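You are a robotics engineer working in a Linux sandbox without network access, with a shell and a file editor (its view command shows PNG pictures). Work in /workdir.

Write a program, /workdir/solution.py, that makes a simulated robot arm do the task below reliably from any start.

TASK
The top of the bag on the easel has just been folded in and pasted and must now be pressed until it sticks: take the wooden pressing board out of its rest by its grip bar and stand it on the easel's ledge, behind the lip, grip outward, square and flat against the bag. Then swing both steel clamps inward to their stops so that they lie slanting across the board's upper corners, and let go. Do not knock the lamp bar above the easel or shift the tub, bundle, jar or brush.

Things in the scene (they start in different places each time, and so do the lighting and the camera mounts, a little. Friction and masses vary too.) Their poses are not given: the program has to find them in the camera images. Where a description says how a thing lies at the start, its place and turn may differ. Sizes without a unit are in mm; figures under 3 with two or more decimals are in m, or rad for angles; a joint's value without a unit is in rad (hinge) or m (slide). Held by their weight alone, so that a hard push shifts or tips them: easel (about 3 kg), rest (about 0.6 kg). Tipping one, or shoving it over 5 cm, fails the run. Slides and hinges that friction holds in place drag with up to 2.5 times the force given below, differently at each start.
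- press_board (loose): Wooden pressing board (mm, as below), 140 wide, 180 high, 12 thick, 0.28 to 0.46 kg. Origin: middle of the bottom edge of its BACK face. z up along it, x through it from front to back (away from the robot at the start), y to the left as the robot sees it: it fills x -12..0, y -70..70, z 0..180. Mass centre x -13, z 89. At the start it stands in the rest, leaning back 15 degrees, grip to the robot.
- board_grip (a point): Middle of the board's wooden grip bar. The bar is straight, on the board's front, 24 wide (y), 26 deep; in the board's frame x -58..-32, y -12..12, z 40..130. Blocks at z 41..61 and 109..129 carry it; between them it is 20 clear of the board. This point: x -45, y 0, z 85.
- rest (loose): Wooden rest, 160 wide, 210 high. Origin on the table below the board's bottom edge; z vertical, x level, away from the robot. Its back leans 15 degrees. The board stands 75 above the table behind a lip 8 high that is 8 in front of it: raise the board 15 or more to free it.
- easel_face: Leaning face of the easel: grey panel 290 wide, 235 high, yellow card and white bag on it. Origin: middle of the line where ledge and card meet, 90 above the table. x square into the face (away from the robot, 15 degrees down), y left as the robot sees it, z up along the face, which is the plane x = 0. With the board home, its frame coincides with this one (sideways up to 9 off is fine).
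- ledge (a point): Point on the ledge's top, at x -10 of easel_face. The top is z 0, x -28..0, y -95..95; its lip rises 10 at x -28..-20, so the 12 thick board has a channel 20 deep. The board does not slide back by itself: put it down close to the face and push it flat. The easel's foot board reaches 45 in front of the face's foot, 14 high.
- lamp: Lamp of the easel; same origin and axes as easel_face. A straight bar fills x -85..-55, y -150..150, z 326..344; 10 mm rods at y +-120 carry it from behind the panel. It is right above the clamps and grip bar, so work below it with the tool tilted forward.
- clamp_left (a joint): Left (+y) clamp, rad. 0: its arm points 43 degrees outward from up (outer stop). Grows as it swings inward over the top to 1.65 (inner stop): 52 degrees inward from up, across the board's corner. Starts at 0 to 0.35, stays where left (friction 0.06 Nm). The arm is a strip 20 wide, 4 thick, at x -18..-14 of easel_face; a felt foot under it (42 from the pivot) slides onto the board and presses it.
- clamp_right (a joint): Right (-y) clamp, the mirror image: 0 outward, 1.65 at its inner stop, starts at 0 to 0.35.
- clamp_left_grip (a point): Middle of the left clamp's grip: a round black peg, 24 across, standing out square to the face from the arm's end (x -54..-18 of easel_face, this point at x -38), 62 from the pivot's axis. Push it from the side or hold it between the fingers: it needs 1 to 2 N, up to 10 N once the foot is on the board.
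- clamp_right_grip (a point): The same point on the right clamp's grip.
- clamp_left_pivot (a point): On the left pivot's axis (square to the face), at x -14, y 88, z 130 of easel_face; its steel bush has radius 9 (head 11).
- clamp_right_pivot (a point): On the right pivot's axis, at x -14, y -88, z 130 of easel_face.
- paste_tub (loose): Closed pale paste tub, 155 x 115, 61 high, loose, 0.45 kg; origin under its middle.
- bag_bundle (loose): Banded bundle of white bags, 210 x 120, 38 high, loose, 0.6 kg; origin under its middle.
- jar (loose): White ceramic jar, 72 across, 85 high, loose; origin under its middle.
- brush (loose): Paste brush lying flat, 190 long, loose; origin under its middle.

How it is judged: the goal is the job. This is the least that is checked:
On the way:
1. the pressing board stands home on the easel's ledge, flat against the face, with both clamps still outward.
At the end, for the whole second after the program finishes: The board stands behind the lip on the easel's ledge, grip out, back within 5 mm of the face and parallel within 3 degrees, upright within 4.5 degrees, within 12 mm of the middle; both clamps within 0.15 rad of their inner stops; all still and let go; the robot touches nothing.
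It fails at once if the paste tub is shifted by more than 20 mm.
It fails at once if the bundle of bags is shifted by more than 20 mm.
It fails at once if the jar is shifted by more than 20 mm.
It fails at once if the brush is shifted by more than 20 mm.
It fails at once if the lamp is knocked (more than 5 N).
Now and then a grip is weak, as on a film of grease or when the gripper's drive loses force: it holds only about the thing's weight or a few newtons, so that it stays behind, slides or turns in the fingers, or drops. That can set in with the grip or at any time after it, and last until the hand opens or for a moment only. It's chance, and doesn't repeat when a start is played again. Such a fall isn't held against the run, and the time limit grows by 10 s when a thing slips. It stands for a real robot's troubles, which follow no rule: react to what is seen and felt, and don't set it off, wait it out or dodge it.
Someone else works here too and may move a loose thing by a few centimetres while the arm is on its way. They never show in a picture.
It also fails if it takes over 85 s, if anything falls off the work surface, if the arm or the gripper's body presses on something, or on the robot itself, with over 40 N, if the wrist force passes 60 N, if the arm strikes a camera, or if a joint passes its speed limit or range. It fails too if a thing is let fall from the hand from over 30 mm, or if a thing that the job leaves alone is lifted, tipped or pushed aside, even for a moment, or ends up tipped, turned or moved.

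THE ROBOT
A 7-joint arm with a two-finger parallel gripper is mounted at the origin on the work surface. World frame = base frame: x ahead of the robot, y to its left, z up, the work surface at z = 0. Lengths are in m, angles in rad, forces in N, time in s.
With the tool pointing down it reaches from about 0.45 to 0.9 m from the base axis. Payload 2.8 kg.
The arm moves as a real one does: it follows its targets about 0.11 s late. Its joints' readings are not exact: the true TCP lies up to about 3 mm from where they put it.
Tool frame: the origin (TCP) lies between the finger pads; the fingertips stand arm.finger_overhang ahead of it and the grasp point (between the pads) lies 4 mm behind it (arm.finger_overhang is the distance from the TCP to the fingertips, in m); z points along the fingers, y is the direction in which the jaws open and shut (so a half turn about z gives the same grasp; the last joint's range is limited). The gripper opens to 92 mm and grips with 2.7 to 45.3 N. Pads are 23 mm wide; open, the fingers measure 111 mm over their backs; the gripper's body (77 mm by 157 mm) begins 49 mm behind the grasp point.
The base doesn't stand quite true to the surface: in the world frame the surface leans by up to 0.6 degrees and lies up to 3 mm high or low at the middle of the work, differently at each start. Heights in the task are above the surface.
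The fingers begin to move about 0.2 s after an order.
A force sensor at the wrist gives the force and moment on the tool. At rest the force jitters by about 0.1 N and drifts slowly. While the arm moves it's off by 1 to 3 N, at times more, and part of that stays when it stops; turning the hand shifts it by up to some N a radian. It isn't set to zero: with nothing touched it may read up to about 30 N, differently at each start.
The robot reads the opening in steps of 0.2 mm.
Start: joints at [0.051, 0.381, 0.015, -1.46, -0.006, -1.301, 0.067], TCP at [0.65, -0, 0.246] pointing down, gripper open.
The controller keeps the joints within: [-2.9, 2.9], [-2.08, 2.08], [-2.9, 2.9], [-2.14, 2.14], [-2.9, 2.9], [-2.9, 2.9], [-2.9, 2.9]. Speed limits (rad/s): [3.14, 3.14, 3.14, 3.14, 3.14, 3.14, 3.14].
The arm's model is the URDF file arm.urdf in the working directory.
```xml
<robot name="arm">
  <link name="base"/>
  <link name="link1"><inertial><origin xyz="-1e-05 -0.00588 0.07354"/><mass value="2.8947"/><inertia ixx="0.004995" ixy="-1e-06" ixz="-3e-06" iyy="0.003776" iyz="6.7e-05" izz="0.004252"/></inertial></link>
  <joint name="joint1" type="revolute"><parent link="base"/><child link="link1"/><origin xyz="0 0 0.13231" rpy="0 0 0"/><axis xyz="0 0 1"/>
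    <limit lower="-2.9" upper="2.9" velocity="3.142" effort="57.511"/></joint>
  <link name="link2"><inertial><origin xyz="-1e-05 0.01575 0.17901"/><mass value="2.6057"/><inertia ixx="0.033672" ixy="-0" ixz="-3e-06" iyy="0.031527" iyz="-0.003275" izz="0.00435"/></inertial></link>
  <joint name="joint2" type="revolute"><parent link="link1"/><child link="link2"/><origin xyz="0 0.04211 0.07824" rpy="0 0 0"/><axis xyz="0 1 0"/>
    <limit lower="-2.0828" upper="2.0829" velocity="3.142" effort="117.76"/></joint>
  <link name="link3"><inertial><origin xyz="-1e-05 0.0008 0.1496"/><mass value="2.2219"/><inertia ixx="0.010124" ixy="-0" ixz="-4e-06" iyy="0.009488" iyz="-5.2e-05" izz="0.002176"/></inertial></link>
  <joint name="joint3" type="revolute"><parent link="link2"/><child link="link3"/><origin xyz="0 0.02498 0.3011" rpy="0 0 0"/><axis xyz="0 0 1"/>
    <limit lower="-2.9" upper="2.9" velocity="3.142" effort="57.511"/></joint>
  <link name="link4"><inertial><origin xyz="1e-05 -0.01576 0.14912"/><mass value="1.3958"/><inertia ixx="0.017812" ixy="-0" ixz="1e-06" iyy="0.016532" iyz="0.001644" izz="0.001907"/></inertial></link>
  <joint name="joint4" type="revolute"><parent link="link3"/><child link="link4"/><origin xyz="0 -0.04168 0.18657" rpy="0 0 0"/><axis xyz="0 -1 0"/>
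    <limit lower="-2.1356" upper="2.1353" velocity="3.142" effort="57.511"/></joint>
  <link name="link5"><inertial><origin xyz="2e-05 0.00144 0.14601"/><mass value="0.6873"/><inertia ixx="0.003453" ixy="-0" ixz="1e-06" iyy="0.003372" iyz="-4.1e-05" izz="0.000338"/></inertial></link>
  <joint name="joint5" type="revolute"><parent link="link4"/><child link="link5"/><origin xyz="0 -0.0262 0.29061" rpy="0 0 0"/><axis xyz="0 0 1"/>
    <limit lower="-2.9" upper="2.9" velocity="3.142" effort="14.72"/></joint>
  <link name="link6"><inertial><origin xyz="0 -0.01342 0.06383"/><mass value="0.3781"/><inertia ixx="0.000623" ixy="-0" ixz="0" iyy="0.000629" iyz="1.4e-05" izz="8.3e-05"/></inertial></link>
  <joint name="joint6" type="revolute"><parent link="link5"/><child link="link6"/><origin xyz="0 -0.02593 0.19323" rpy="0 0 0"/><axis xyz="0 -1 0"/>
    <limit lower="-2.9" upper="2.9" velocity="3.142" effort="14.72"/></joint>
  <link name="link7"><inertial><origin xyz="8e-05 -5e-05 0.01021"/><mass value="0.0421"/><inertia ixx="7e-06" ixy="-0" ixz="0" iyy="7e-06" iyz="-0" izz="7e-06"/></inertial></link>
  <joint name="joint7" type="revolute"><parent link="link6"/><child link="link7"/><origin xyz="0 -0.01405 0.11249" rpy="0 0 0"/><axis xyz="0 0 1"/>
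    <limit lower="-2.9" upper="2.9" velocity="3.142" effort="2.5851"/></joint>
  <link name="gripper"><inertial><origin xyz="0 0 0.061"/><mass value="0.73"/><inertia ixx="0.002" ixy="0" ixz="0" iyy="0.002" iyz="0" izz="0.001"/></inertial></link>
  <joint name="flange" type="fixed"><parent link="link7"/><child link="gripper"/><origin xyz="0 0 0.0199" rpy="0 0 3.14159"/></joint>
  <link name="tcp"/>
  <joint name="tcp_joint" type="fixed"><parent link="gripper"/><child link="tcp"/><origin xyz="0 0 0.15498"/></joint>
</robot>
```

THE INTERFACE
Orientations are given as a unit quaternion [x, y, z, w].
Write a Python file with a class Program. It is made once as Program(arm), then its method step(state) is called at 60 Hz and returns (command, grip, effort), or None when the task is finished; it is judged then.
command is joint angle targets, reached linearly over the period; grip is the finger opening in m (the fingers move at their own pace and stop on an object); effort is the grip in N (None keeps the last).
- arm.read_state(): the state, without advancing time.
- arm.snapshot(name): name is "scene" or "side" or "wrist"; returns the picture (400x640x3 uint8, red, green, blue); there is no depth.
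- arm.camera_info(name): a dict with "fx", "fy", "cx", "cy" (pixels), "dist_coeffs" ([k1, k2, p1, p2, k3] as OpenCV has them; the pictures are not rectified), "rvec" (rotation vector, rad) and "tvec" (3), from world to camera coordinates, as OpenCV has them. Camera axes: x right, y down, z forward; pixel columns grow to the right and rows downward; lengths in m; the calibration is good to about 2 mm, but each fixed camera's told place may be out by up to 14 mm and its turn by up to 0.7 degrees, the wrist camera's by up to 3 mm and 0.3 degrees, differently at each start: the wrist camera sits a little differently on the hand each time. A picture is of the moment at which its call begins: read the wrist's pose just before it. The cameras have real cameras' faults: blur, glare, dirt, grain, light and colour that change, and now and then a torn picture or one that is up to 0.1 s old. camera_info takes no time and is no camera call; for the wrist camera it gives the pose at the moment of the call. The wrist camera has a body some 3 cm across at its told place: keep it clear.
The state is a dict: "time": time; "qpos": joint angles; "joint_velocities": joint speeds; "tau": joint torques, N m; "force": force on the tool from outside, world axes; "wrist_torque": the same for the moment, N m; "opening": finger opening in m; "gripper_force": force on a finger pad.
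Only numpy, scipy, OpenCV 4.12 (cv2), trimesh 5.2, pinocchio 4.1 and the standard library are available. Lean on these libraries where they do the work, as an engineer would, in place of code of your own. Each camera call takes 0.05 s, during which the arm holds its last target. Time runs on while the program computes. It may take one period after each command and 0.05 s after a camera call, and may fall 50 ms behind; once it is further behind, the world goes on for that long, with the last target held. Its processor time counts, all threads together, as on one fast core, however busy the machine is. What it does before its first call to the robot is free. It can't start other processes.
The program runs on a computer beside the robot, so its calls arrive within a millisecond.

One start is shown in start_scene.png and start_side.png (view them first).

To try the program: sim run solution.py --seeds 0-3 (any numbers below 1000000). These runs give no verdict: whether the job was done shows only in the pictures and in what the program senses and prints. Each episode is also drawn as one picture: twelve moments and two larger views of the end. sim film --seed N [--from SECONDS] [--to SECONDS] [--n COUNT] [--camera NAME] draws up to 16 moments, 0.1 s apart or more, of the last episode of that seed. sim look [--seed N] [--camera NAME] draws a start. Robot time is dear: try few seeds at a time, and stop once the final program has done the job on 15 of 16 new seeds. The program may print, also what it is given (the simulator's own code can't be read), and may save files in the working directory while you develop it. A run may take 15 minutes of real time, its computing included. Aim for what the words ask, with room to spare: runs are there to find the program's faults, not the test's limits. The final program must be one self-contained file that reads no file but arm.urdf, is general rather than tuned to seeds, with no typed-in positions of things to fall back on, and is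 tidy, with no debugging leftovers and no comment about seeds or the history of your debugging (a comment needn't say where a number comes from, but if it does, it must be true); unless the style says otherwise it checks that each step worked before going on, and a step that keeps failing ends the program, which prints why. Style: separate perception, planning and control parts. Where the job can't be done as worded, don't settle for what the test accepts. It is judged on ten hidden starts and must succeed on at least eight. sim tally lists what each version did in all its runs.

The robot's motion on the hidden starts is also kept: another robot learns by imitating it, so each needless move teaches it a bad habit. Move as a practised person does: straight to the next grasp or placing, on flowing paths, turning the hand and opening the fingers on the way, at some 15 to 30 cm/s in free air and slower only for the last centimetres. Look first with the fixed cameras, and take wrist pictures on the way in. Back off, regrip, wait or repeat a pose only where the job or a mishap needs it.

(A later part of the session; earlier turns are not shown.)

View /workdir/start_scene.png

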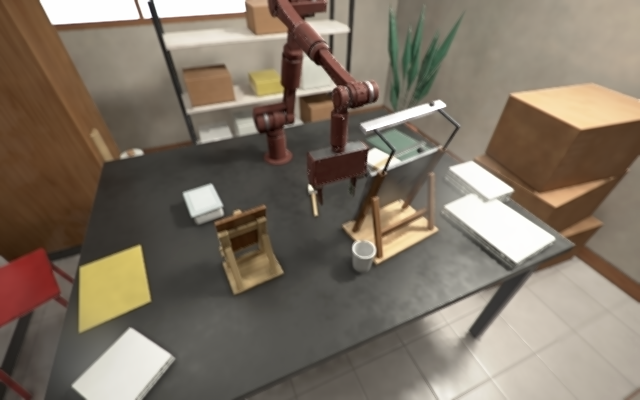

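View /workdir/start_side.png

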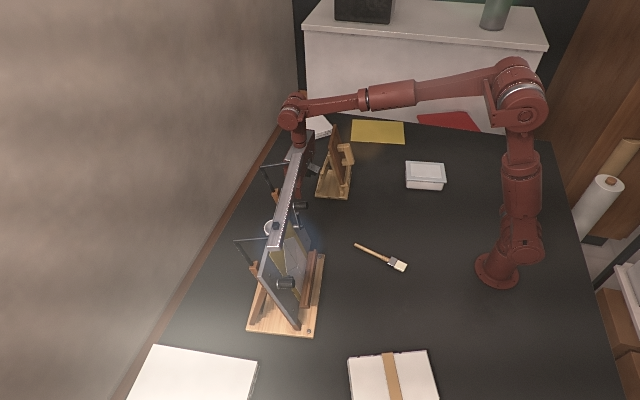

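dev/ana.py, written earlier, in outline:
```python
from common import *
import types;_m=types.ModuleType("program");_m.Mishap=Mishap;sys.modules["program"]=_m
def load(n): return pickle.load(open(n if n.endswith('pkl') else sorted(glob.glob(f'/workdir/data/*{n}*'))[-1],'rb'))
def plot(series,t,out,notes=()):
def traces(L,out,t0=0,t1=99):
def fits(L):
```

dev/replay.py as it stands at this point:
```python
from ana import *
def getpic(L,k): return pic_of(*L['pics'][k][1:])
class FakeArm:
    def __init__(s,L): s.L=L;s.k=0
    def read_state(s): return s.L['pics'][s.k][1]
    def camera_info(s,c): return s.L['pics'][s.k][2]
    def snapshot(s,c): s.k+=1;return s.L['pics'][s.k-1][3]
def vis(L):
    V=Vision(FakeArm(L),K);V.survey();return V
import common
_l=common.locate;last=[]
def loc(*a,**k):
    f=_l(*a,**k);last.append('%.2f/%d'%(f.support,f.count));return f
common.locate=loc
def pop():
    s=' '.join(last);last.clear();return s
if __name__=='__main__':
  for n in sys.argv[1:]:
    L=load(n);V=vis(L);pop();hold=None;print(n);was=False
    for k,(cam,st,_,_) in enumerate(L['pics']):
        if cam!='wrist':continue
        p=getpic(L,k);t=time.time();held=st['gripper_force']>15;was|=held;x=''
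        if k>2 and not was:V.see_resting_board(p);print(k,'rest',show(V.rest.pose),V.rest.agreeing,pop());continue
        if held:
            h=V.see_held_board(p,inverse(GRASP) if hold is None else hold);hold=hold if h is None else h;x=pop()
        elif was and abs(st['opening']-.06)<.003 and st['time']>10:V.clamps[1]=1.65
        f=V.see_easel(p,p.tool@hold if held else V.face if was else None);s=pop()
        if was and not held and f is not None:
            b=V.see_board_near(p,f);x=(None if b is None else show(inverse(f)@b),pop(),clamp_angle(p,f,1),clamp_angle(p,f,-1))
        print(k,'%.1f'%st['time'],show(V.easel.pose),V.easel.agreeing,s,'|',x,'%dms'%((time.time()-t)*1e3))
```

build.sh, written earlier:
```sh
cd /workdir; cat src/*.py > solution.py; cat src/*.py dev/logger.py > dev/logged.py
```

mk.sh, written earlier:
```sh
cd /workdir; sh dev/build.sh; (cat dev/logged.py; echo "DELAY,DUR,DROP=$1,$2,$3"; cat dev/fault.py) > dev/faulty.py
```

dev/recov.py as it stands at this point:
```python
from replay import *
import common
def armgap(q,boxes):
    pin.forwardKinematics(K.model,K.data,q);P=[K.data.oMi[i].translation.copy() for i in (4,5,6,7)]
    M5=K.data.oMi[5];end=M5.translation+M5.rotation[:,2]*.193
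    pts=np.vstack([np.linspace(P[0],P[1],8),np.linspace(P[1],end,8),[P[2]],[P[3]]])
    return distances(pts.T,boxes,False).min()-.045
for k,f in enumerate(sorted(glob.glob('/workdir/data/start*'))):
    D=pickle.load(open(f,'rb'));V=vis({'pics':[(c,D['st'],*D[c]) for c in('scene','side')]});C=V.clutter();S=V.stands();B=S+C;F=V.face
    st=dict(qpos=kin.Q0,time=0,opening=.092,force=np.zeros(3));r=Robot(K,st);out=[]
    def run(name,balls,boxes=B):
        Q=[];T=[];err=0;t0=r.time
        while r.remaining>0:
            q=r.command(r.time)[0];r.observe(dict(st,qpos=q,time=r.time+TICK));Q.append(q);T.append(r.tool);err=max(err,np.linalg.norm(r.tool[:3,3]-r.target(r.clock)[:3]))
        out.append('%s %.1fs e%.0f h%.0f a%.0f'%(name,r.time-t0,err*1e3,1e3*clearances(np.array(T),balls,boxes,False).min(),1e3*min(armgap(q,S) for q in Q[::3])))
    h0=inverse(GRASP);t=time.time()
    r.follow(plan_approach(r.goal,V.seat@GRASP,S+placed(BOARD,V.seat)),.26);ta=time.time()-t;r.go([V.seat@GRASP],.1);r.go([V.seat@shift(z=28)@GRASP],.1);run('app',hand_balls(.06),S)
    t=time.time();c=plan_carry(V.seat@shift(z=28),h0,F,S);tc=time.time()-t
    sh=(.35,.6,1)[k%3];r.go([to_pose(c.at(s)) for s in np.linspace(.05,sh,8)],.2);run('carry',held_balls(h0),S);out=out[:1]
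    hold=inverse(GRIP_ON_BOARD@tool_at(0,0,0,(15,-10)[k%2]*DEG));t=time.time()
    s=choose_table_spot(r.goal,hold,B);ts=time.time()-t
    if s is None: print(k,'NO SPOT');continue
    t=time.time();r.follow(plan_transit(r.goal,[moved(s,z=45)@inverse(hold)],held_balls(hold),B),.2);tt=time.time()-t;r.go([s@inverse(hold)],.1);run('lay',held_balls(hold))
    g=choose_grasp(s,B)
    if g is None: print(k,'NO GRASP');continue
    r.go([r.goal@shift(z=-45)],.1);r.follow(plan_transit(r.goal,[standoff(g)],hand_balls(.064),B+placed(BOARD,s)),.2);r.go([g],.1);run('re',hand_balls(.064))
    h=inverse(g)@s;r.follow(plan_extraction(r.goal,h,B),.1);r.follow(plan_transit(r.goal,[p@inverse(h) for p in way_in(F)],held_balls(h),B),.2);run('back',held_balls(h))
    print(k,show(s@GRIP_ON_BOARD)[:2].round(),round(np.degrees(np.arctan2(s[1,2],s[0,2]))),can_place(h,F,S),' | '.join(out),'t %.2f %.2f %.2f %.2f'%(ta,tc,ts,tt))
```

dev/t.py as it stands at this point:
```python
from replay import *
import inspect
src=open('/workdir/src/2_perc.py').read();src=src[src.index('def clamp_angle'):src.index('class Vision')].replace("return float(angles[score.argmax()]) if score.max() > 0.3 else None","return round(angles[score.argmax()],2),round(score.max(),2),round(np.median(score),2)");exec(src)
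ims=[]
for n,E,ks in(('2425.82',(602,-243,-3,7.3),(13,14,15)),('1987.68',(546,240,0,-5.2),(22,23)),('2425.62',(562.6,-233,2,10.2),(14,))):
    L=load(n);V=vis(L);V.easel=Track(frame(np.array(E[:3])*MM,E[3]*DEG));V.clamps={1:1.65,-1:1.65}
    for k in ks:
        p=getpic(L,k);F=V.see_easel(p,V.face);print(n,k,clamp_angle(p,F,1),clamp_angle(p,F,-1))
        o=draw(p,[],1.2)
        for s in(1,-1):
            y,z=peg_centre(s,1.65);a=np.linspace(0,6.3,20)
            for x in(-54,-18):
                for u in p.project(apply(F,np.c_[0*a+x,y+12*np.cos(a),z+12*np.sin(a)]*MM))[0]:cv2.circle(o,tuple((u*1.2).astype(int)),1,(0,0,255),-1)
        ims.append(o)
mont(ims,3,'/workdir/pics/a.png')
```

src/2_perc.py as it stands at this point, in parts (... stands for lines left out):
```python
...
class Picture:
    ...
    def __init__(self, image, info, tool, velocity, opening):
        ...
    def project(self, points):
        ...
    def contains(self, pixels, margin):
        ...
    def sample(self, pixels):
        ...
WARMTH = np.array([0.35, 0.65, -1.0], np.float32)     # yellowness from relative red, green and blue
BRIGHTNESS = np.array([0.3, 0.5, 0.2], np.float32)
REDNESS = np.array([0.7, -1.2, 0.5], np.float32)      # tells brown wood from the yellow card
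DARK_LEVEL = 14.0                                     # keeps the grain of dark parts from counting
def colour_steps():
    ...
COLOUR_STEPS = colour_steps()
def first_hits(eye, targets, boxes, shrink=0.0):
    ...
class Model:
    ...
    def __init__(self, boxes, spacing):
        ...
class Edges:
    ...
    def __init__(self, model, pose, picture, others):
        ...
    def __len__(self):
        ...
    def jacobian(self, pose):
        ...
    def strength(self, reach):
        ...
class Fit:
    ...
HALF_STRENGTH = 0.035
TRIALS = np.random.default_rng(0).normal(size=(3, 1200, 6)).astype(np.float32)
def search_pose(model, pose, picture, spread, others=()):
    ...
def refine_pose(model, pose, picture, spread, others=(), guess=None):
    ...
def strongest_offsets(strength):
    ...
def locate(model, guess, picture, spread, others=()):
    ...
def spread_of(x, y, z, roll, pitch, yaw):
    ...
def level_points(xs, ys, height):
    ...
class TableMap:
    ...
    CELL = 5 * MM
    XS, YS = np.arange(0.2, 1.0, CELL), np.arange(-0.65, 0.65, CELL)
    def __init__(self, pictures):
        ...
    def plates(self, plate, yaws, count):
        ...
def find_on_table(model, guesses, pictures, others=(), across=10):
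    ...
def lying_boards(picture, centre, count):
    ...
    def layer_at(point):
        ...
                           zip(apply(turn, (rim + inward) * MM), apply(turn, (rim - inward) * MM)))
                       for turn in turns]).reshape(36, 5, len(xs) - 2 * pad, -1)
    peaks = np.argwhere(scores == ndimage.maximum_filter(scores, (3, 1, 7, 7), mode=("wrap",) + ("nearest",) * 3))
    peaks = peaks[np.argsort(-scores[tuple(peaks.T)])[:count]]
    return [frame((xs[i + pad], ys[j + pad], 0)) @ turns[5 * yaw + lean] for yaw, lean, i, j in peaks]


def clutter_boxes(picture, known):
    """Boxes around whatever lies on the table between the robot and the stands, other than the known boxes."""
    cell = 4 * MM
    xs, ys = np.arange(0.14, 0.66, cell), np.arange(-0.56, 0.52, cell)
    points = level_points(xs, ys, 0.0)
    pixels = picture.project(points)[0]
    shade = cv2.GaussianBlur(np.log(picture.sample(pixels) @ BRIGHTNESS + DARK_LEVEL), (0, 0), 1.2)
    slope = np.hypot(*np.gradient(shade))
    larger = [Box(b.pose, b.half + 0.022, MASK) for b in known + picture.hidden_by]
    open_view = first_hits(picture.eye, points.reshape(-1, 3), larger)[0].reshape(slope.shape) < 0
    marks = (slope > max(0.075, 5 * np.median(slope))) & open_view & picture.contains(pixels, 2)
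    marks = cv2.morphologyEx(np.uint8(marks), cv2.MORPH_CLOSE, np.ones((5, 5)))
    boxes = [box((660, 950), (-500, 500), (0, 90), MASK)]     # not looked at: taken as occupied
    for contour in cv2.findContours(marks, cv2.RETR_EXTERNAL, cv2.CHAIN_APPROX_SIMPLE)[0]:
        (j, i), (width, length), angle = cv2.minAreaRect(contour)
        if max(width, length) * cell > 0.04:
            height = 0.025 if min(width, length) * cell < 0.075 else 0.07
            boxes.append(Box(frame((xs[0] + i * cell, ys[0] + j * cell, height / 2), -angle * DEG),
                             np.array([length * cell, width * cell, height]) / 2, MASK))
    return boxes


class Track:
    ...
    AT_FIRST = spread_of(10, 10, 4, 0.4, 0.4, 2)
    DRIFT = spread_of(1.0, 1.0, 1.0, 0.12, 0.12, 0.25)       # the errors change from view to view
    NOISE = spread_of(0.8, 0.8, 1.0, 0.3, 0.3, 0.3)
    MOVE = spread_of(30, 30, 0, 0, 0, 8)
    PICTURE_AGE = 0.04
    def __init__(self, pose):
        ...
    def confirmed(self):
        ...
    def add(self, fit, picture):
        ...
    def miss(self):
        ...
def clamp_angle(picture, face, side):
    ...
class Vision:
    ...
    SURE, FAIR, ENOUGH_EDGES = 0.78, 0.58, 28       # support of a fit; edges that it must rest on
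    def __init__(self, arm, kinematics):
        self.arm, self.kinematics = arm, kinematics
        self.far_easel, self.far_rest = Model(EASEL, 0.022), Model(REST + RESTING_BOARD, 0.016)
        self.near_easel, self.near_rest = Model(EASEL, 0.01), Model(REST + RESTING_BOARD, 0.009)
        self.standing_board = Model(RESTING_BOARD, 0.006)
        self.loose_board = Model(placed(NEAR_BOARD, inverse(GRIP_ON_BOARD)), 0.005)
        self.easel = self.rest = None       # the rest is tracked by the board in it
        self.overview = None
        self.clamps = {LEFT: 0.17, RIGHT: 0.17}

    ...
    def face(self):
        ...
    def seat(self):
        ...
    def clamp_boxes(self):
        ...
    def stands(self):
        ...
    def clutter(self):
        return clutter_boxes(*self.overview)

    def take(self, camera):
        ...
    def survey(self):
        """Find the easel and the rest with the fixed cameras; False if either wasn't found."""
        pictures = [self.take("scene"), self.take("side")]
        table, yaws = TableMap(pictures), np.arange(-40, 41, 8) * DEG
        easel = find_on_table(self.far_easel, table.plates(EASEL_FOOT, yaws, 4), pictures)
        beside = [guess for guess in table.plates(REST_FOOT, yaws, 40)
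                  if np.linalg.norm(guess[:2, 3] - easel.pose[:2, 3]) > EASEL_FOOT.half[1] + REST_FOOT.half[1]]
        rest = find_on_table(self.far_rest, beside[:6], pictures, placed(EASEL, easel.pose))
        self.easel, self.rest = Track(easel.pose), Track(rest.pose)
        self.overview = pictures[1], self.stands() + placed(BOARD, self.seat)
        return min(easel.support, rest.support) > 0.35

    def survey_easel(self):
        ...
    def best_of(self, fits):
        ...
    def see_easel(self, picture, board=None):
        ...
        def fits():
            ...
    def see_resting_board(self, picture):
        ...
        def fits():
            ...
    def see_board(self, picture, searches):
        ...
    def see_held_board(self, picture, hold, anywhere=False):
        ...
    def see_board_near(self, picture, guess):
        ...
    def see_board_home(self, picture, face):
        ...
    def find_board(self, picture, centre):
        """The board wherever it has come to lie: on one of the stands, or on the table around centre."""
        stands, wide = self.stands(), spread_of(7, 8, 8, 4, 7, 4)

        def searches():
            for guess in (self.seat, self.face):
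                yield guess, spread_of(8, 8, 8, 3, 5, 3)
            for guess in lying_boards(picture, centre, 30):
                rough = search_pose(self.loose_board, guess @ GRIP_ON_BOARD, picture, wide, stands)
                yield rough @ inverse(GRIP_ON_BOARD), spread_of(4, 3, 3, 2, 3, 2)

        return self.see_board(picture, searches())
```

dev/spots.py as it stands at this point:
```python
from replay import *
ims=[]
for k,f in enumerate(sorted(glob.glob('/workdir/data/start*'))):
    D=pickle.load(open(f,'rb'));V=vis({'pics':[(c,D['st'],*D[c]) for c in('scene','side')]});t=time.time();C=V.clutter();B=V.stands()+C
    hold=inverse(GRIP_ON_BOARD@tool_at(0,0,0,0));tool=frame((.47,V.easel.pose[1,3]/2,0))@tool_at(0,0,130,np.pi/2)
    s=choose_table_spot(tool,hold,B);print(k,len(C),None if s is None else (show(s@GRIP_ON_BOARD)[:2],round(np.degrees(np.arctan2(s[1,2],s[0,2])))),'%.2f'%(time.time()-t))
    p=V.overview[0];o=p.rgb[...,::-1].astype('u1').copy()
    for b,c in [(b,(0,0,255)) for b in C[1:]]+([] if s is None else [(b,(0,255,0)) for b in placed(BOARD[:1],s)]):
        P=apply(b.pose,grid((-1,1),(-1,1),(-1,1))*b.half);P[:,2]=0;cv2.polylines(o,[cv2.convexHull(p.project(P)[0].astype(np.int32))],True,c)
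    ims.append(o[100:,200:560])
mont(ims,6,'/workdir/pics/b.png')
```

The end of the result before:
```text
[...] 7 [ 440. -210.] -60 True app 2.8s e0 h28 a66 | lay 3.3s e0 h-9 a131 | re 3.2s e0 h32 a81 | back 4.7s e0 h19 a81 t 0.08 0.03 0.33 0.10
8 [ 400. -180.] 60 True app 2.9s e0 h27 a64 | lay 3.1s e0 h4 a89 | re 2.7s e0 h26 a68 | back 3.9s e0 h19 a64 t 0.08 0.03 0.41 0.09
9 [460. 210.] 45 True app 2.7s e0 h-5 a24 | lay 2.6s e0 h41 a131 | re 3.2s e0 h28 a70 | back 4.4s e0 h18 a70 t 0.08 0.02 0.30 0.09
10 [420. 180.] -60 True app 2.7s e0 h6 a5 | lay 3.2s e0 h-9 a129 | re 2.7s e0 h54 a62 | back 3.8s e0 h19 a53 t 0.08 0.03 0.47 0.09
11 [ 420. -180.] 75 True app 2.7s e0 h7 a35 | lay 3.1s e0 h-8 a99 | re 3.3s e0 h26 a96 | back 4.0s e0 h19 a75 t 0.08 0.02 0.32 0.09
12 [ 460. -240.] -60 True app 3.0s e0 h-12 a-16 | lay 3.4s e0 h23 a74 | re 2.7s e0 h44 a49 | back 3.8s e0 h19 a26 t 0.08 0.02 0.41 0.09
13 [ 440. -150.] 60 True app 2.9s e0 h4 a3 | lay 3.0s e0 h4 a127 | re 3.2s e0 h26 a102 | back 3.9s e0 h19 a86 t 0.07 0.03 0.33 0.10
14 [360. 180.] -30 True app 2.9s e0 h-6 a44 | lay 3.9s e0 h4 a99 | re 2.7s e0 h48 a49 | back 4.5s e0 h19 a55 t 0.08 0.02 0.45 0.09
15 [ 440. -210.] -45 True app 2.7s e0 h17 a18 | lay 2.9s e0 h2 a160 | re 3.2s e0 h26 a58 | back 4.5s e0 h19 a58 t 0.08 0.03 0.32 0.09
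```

```bash
cd /workdir/dev; sed -e "s|        out.append('%s %.1fs.*|        out.append('%s h%s a%s'%(name,np.array([x.min() for x in np.array_split(1e3*clearances(np.array(T),balls,boxes,False),[1,15,25,35,50,70,100,130])]).astype(int),np.array([x.min() for x in np.array_split(1e3*np.array([armgap(q,S) for q in Q]),[1,15,25,35,50,70])]).astype(int) if name=='app' else ''))|" -e "s/' | '.join(out)/' | '.join(out[:2])/" recov.py > recov2.py; python3 recov2.py | cut -d' ' -f1,5- | sed 's/  */ /g'
```

```text
Traceback (most recent call last):
  File "/workdir/dev/recov2.py", line 19, in <module>
    sh=(.35,.6,1)[k%3];r.go([to_pose(c.at(s)) for s in np.linspace(.05,sh,8)],.2);run('carry',held_balls(h0),S);out=out[:1]
                                                                                  ~~~^^^^^^^^^^^^^^^^^^^^^^^^^^
  File "/workdir/dev/recov2.py", line 15, in run
    out.append('%s h%s a%s'%(name,np.array([x.min() for x in np.array_split(1e3*clearances(np.array(T),balls,boxes,False),[1,15,25,35,50,70,100,130])]).astype(int),np.array([x.min() for x in np.array_split(1e3*np.array([armgap(q,S) for q in Q]),[1,15,25,35,50,70])]).astype(int) if name=='app' else ''))
                                            ~~~~~^^
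ValueError: zero-size array to reduction operation minimum which has no identity
```

```bash
cd /workdir/dev; sed -i 's/x.min() for x/x.min(initial=999) for x/g' recov2.py; python3 recov2.py | sed 's/  */ /g;s/.*\(True\|False\)//'
```

```text
 app h[42 42 49 62 62 65 67 38 29] a[ 68 68 71 92 133 201 133] | lay h[35 31 24 22 27 39 23 32 36] a t 0.07 0.02 0.42 0.09
 app h[20 17 18 30 49 86 67 38 29] a[ 80 72 64 64 85 138 133] | lay h[-7 -7 0 17 33 50 73 44 21] a t 0.08 0.02 0.33 0.09
 app h[-3 -3 4 12 38 79 62 34 29] a[ 30 30 31 47 82 150 133] | lay h[ 4 4 11 19 25 46 42 21 22] a t 0.08 0.03 0.46 0.09
 app h[-10 -10 -6 11 34 72 57 32 29] a[ 25 22 22 38 72 139 133] | lay h[34 34 46 41 37 39 18 20 33] a t 0.08 0.03 0.31 0.09
 app h[ 8 8 11 31 55 83 67 41 29] a[ 73 66 62 65 91 149 133] | lay h[ 9 9 18 17 16 35 92 44 36] a t 0.07 0.02 0.42 0.09
 app h[13 13 19 43 70 83 67 40 29] a[ 54 53 53 71 104 161 133] | lay h[-7 -7 -3 7 18 28 13 15 25] a t 0.08 0.03 0.33 0.10
 app h[30 30 36 38 54 69 52 32 29] a[ 72 67 65 66 90 144 133] | lay h[47 47 48 53 53 53 55 47 41] a t 0.08 0.03 0.43 0.10
 app h[27 27 35 52 77 73 59 33 29] a[ 67 65 66 81 113 167 133] | lay h[-8 -8 1 13 34 57 48 31 23] a t 0.07 0.02 0.34 0.09
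 app h[27 27 35 58 83 80 65 36 29] a[ 64 63 64 84 118 178 133] | lay h[ 4 4 12 21 29 47 35 17 18] a t 0.08 0.03 0.45 0.09
 app h[-4 -4 0 18 46 71 56 32 29] a[ 25 24 25 41 75 129 133] | lay h[67 67 76 82 78 50 44 43 41] a t 0.08 0.03 0.36 0.10
 app h[ 6 6 10 37 66 74 58 33 29] a[ 4 4 17 57 106 166 133] | lay h[-9 -9 0 18 40 58 71 52 47] a t 0.07 0.02 0.51 0.09
 app h[ 7 7 14 40 72 71 56 32 29] a[ 34 34 38 60 100 162 133] | lay h[-7 -7 1 11 18 25 14 14 26] a t 0.08 0.03 0.33 0.09
 app h[-11 -11 4 27 57 99 67 40 29] a[-15 -15 1 43 92 163 133] | lay h[28 26 23 23 35 55 42 28 27] a t 0.08 0.02 0.45 0.10
 app h[ 4 4 10 40 79 93 66 37 29] a[ 2 2 14 51 100 151 133] | lay h[ 4 4 13 25 39 55 55 48 39] a t 0.08 0.03 0.39 0.10
 app h[-6 -6 0 16 42 82 65 36 29] a[ 53 47 44 48 77 133 133] | lay h[ 4 4 9 16 15 14 40 81 28] a t 0.08 0.03 0.41 0.09
 app h[17 17 19 42 72 74 58 33 29] a[ 18 18 30 68 116 184 133] | lay h[ 1 1 12 18 25 34 35 27 27] a t 0.07 0.02 0.34 0.09
```

```bash
cd /workdir && sh dev/mk.sh 2.9 99 0 && sim run dev/faulty.py --seeds 8
```

```text
seed 8: ran (37.43 s, 1.79 s of it while the program computed)
  peaks (forces smoothed over 0.04 s; joint_speed as a share of its limit): {'wrist_N': 13.06, 'joint_speed': 0.35}
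  printed:
      3.5 s  the grip has gone weak
      5.7 s  the grip has gone weak
           recover_board False [ -61.5 -140.6 -124.1   81.    39.7  -83.5]
     13.2 s  the grip has gone weak
           push_flat True [ 1.7  0.8 -0.8 -0.  -1.6  0.2]
           board_is_home True [-0.4 -4.3 -0.5  0.1 -0.2  0.1]
     28.4 s  the board stands on the easel
          angle 1 1.62
     31.2 s  the left clamp is at its stop
          angle -1 1.62
     35.2 s  the right clamp is at its stop
           board_is_home True [ 0.2  2.  -0.9  0.1 -0.1  0.3]
          angle 1 1.68
          angle -1 1.64
     36.1 s  done
    /workdir/data/run_1799224025.58.pkl
seed 8 drawn, picture: /workdir/pics/film_34_8.png
1 run
```

```bash
cd /workdir/dev; python3 - <<'E'
from ana import *
L=load('4025.58');traces(L,'/workdir/pics/a.png',2,29)
for st,c in L['ticks']:
    if 2.6<st['time']<4.4 or 12.5<st['time']<13.6 and int(st['time']*60)%3==0:print('%.2f %.1f %.1f'%(st['time'],st['opening']*1e3,st['gripper_force']),c[1:],end=' | ')
E
cd ..; sim film --seed 8 --from 3.3 --to 27 --n 16 --camera side; sim tally | tail -4
```

View /workdir/pics/a.png

View /workdir/pics/part_4_8.png

```text
2.62 61.1 0.0 (0.0, 45.0) | 2.63 58.4 0.0 (0.0, 45.0) | 2.65 55.3 0.0 (0.0, 45.0) | 2.67 51.9 0.0 (0.0, 45.0) | 2.68 48.2 0.0 (0.0, 45.0) | 2.70 44.3 0.0 (0.0, 45.0) | 2.72 40.2 0.0 (0.0, 45.0) | 2.73 36.1 0.0 (0.0, 45.0) | 2.75 32.0 0.0 (0.0, 45.0) | 2.77 27.9 0.0 (0.0, 45.0) | 2.78 23.8 15.6 (0.0, 45.0) | 2.80 23.8 45.0 (0.0, 45.0) | 2.82 23.8 45.0 (0.0, 45.0) | 2.88 23.8 45.0 (0.0, 45.0) | 2.90 23.8 45.0 (0.0, 45.0) | 2.92 23.8 45.0 (0.0, 45.0) | 2.93 23.8 45.0 (0.0, 45.0) | 2.95 23.8 45.0 (0.0, 45.0) | 2.97 23.8 45.0 (0.0, 45.0) | 2.98 23.8 45.0 (0.0, 45.0) | 3.00 23.8 45.0 (0.0, 45.0) | 3.02 23.8 45.0 (0.0, 45.0) | 3.03 23.8 45.0 (0.0, 45.0) | 3.05 23.8 45.0 (0.0, 45.0) | 3.07 23.8 45.0 (0.0, 45.0) | 3.08 23.8 45.0 (0.0, 45.0) | 3.10 23.8 45.0 (0.0, 45.0) | 3.12 23.8 45.0 (0.0, 45.0) | 3.13 23.8 45.0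 (0.0, 45.0) | 3.15 23.8 45.0 (0.0, 45.0) | 3.22 23.8 45.0 (0.0, 45.0) | 3.23 23.8 45.0 (0.0, 45.0) | 3.25 23.8 45.0 (0.0, 45.0) | 3.27 23.8 45.0 (0.0, 45.0) | 3.28 23.8 45.0 (0.0, 45.0) | 3.30 23.8 45.0 (0.0, 45.0) | 3.32 23.8 45.0 (0.0, 45.0) | 3.33 23.8 45.0 (0.0, 45.0) | 3.35 23.8 45.0 (0.0, 45.0) | 3.37 23.8 45.0 (0.0, 45.0) | 3.38 23.8 45.0 (0.0, 45.0) | 3.40 23.8 45.0 (0.0, 45.0) | 3.42 23.8 45.0 (0.0, 45.0) | 3.43 23.8 45.0 (0.0, 45.0) | 3.45 23.8 35.4 (0.0, 45.0) | 3.47 23.8 31.4 (0.0, 45.0) | 3.48 23.8 45.0 (0.0, 45.0) | 3.50 23.8 45.0 (0.0, 45.0) | 3.52 23.8 45.0 (0.0, 45.0) | 3.53 23.8 45.0 (0.0, 45.0) | 3.55 23.8 45.0 (0.0, 45.0) | 3.57 23.8 45.0 (0.0, 45.0) | 3.58 23.8 45.0 (0.0, 45.0) | 3.60 23.8 45.0 (0.0, 45.0) | 3.62 23.8 45.0 (0.0, 45.0) | 3.68 23.8 45.0 (0.0, 45.0) | 3.70 23.8 45.0 (0.0, 45.0) | 3.72 23.8 45.0 (0.0, 45.0) | 3.73 23.8 45.0 (0.0, 45.0) | 3.75 23.8 45.0 (0.0, 45.0) | 3.77 23.8 45.0 (0.0, 45.0) | 3.78 23.8 45.0 (0.0, 45.0) | 3.99 23.8 45.0 (0.0, 45.0) | 4.01 23.8 45.0 (0.0, 45.0) | 4.03 23.8 45.0 (0.0, 45.0) | 4.04 23.8 45.0 (0.0, 45.0) | 4.06 23.8 45.0 (0.0, 45.0) | 4.08 23.8 45.0 (0.0, 45.0) | 4.09 23.8 45.0 (0.0, 45.0) | 4.11 23.8 45.0 (0.0, 45.0) | 4.12 23.8 45.0 (0.0, 45.0) | 4.14 23.8 45.0 (0.0, 45.0) | 4.16 23.8 45.0 (0.0, 45.0) | 4.17 23.8 45.0 (0.0, 45.0) | 4.19 23.8 45.0 (0.0, 45.0) | 4.21 23.8 45.0 (0.0, 45.0) | 4.22 23.8 45.0 (0.0, 45.0) | 4.24 23.8 45.0 (0.0, 45.0) | 4.26 23.8 45.0 (0.0, 45.0) | 4.28 23.8 45.0 (0.0, 45.0) | 4.29 23.8 45.0 (0.0, 45.0) | 4.31 23.8 45.0 (0.0, 45.0) | 4.33 23.8 45.0 (0.0, 45.0) | 4.34 23.8 45.0 (0.0, 45.0) | 4.36 23.8 45.0 (0.0, 45.0) | 4.38 23.8 45.0 (0.0, 45.0) | 4.39 23.8 45.0 (0.0, 45.0) | 12.51 64.0 0.0 (0.0, 45.0) | 12.56 64.0 0.0 (0.0, 45.0) | 12.61 64.0 0.0 (0.0, 45.0) | 12.66 58.4 0.0 (0.0, 45.0) | 12.71 48.2 0.0 (0.0, 45.0) | 12.76 36.1 0.0 (0.0, 45.0) | 12.81 24.2 40.6 (0.0, 45.0) | 12.91 24.0 44.9 (0.0, 45.0) | 12.96 24.0 44.9 (0.0, 45.0) | 13.01 24.0 44.8 (0.0, 45.0) | 13.06 24.0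 44.7 (0.0, 45.0) | 13.11 24.0 44.7 (0.0, 45.0) | 13.16 23.8 45.2 (0.0, 45.0) | 13.21 23.8 45.0 (0.0, 45.0) | 13.26 23.8 45.0 (0.0, 45.0) | 13.31 23.8 45.0 (0.0, 45.0) | 13.36 23.8 45.0 (0.0, 45.0) | 13.46 23.8 45.0 (0.0, 45.0) | 13.51 23.8 45.0 (0.0, 45.0) | picture: /workdir/pics/part_4_8.png
version 10, dev/faulty.py: 1 runs, on seeds 7; peak wrist force 11 N, highest fall 0 mm, largest shift of a thing to be left alone 0 mm
version 11, dev/faulty.py: 1 runs, on seeds 8; peak wrist force 8 N, highest fall 1 mm, largest shift of a thing to be left alone 0 mm
version 12, dev/faulty.py: 1 runs, on seeds 8; peak wrist force 13 N, highest fall 128 mm, largest shift of a thing to be left alone 145 mm
The program as it stands hasn't run.
```

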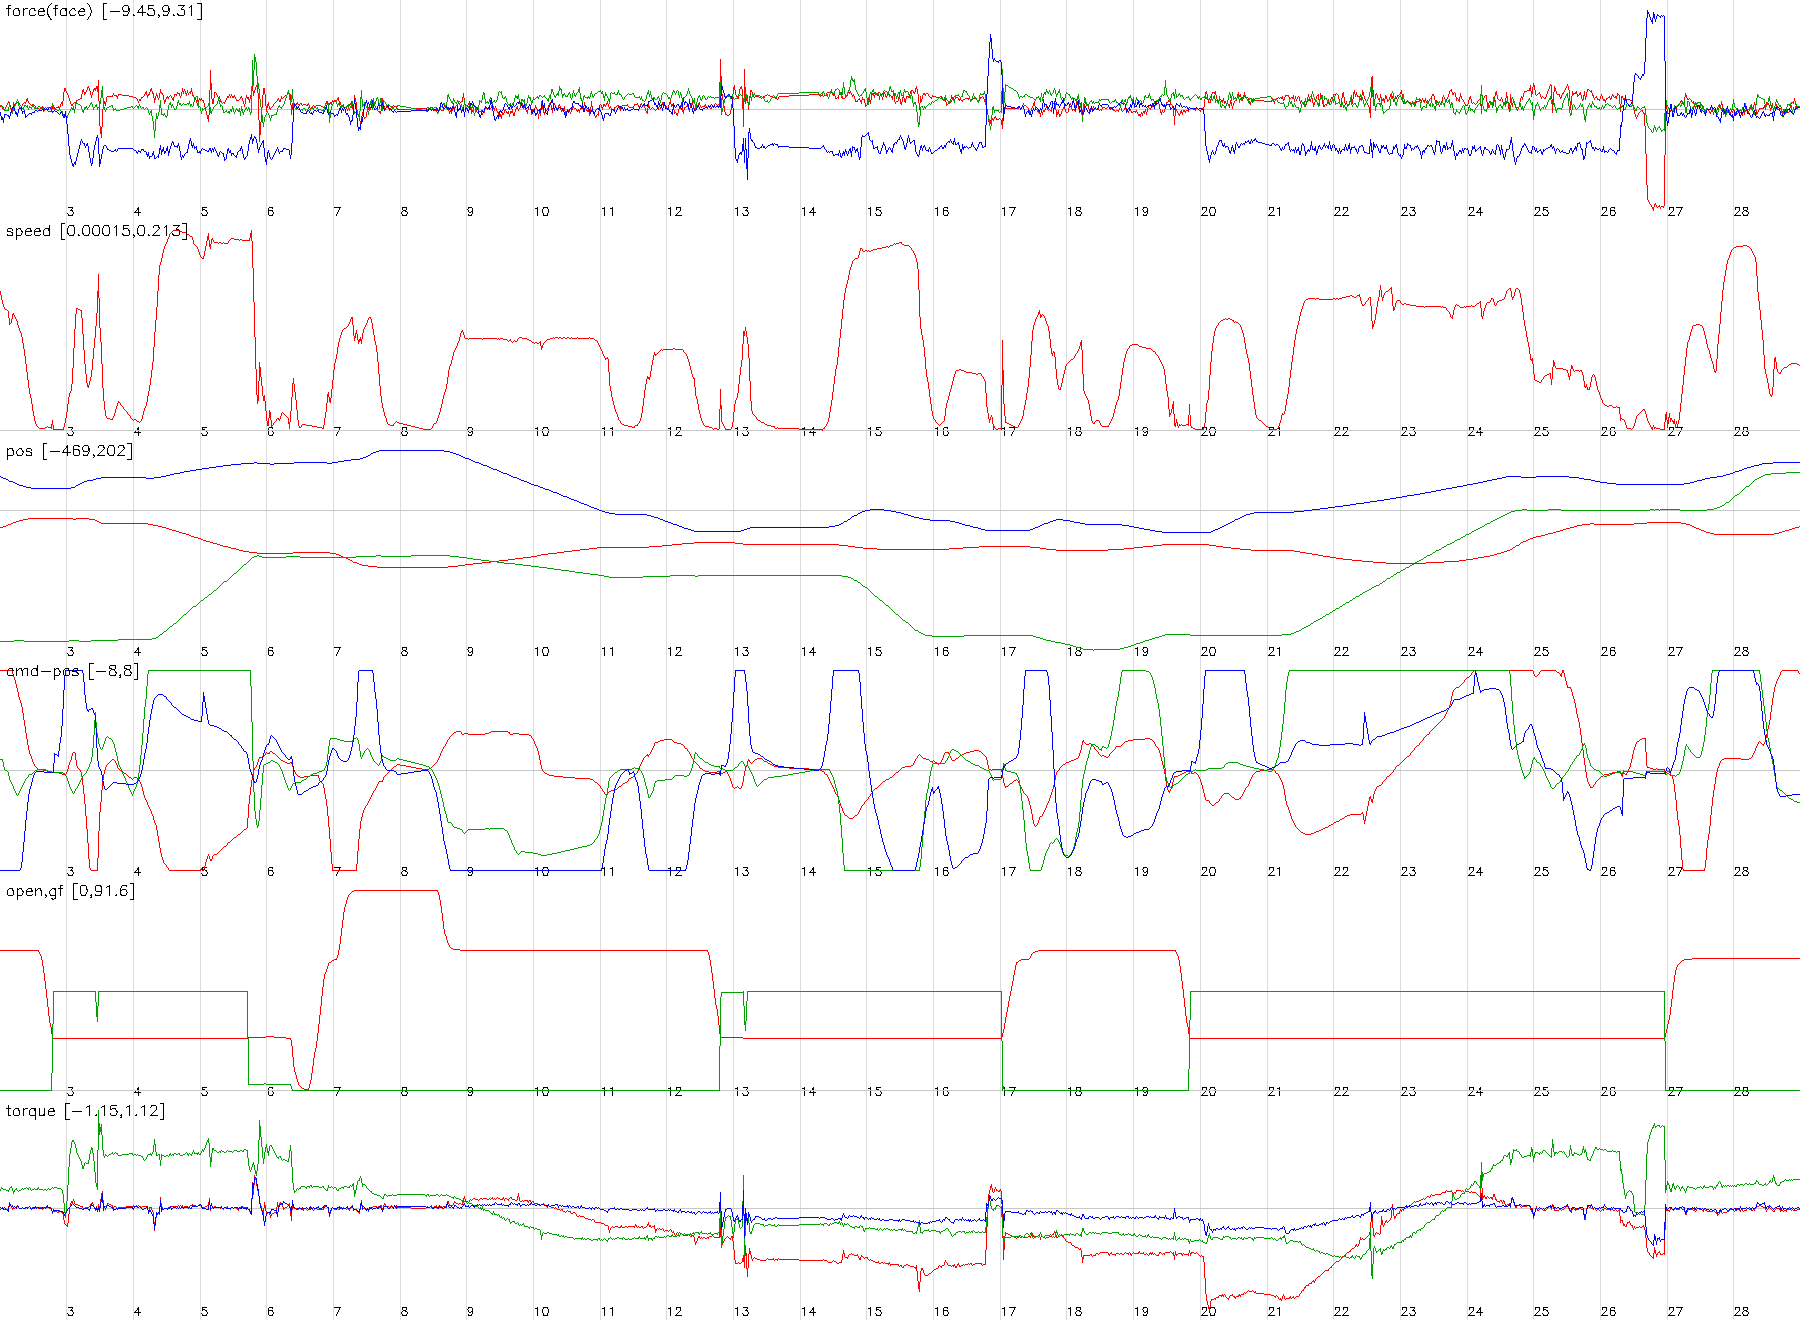

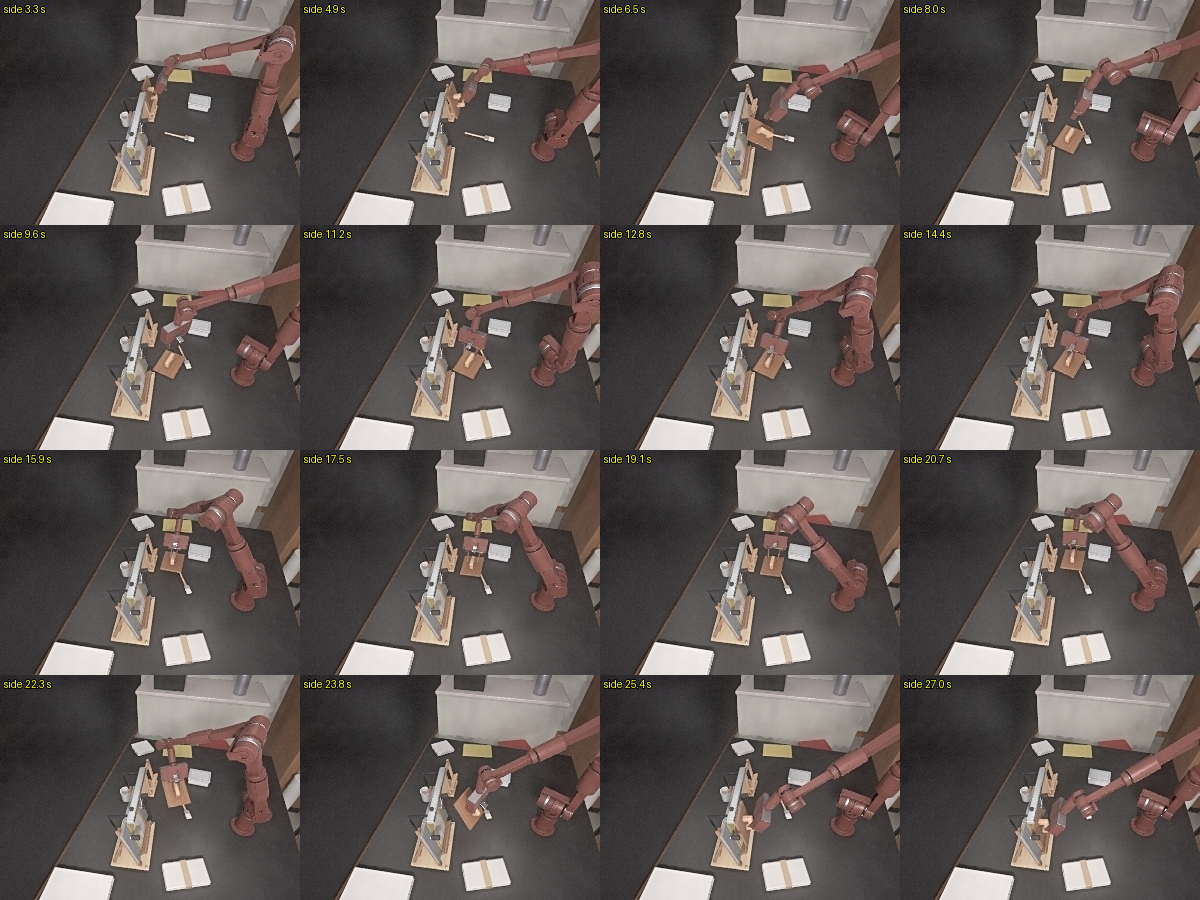

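```bash
cd /workdir && python3 - <<'E'
p='src/2_perc.py';s=open(p).read()
s=s.replace("        self.overview = None\n","        self.overviews = []                 # pictures of the table, each with the boxes known to be in it\n")
s=s.replace("        return clutter_boxes(*self.overview)\n","        return [UNSEEN] + sum((clutter_boxes(*overview) for overview in self.overviews), [])\n")
s=s.replace("self.overview = pictures[1], self.stands() + placed(BOARD, self.seat)","self.overviews = [(pictures[1], self.stands() + placed(BOARD, self.seat))]")
s=s.replace("    boxes = [box((660, 950), (-500, 500), (0, 90), MASK)]     # not looked at: taken as occupied\n","    boxes = []\n")
s=s.replace("def clutter_boxes(","UNSEEN = box((660, 950), (-500, 500), (0, 90), MASK)     # behind the stands: taken as occupied\n\n\ndef clutter_boxes(")
s=s.replace('''        return self.see_board(picture, searches())
''','''        board = self.see_board(picture, searches())
        if board is not None:     # in falling it may have moved other things
            self.overviews[1:] = [(picture, stands + placed(BOARD, board))]
        return board
''')
open(p,'w').write(s)
E
sh dev/build.sh; cd dev; python3 - <<'E'
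from replay import *
L=load('4025.58')
import io,contextlib
b=io.StringIO()
with contextlib.redirect_stdout(b):fits(L)
print('\n'.join(l for l in b.getvalue().split('\n') if l and 'loose' in l and (2.5<float(l[2:9])<5.2 or 12.7<float(l[2:9])<14.5)))
ims=[]
for n,t in (('3229.84',6.8),('3262.28',5.7),('4025.58',8.0)):
    L=load(n);V=vis(L);k=min(range(2,len(L['pics'])),key=lambda k:abs(L['pics'][k][1]['time']-t));p=getpic(L,k)
    V.see_easel(p);V.see_resting_board(p);B=V.find_board(p,p.tool[:2,3]);o=p.rgb[...,::-1].astype('u1').copy();C=V.clutter();print(len(C),V.rest.agreeing)
    for b in C[1:]:
        P=apply(b.pose,grid((-1,1),(-1,1),(-1,1))*b.half);P[:,2]=0;cv2.polylines(o,[cv2.convexHull(p.project(P)[0].astype(np.int32))],True,(0,0,255))
    g=choose_grasp(B,V.stands()+C);s=choose_table_spot(g,inverse(g)@B,V.stands()+C);print(show(inverse(B)@g),None if s is None else show(s@GRIP_ON_BOARD))
    ims.append(o)
mont(ims,3,'/workdir/pics/b.png')
E
```

View /workdir/pics/b.png

```text
 7  2.82 v0.00 loose_board     [ 0.9  0.6 -0.1 -0.2 -0.  -0.4] 0.89 269 [0.2 0.3 0.1 0.2 0.2 0.2]
 8  3.15 v0.13 loose_board     [ 1.   0.6 -0.2 -0.3  0.1 -0.5] 0.86 273 [0.2 0.2 0.1 0.2 0.2 0.2]
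 9  3.62 v0.01 loose_board     [ 1.1  0.4 -2.4 -0.2  4.5 -0.4] 0.83 291 [0.2 0.2 0.1 0.2 0.2 0.2]
10  3.78 v0.03 loose_board     [ 1.2  0.5 -2.6 -0.2  4.5 -0.5] 0.84 291 [0.2 0.2 0.1 0.2 0.2 0.2]
11  5.06 v0.18 loose_board     [ 1.2  0.5 -2.6 -0.3  4.5 -0.4] 0.82 270 [0.2 0.2 0.2 0.2 0.2 0.2]
17 12.82 v0.01 loose_board     [ 1.4 -0.9  0.3  0.1 19.2 -0.5] 0.85 312 [0.4 0.4 0.2 0.2 0.4 0.4]
18 13.36 v0.01 loose_board     [ 4.8  0.6  0.5  0.2 20.8 -0. ] 0.73 296 [0.3 0.3 0.2 0.1 0.3 0.3]
18 13.36 v0.01 loose_board     [ 4.8  0.4  0.2  0.3 20.5  0.1] 0.78 311 [0.3 0.3 0.2 0.1 0.3 0.3]
19 13.53 v0.01 loose_board     [ 6.2  0.3 -1.3  0.2 18.8  0.2] 0.86 311 [0.4 0.4 0.2 0.1 0.4 0.4]
20 13.69 v0.00 loose_board     [ 6.6  0.3 -1.7  0.2 18.6  0.2] 0.85 295 [0.4 0.4 0.2 0.2 0.4 0.4]
8 0
[-41.5   0.   94.    0.   60.    0. ] [ 400. -180.   45.    0.   90.   75.]
6 0
[-41.5   0.   94.   -0.   60.   -0. ] [ 480. -360.   45.    0.   90.  -90.]
8 0
[-41.5   0.   90.  180.  -60.    0. ] [ 460. -180.   45.    0.   90.  -90.]
```

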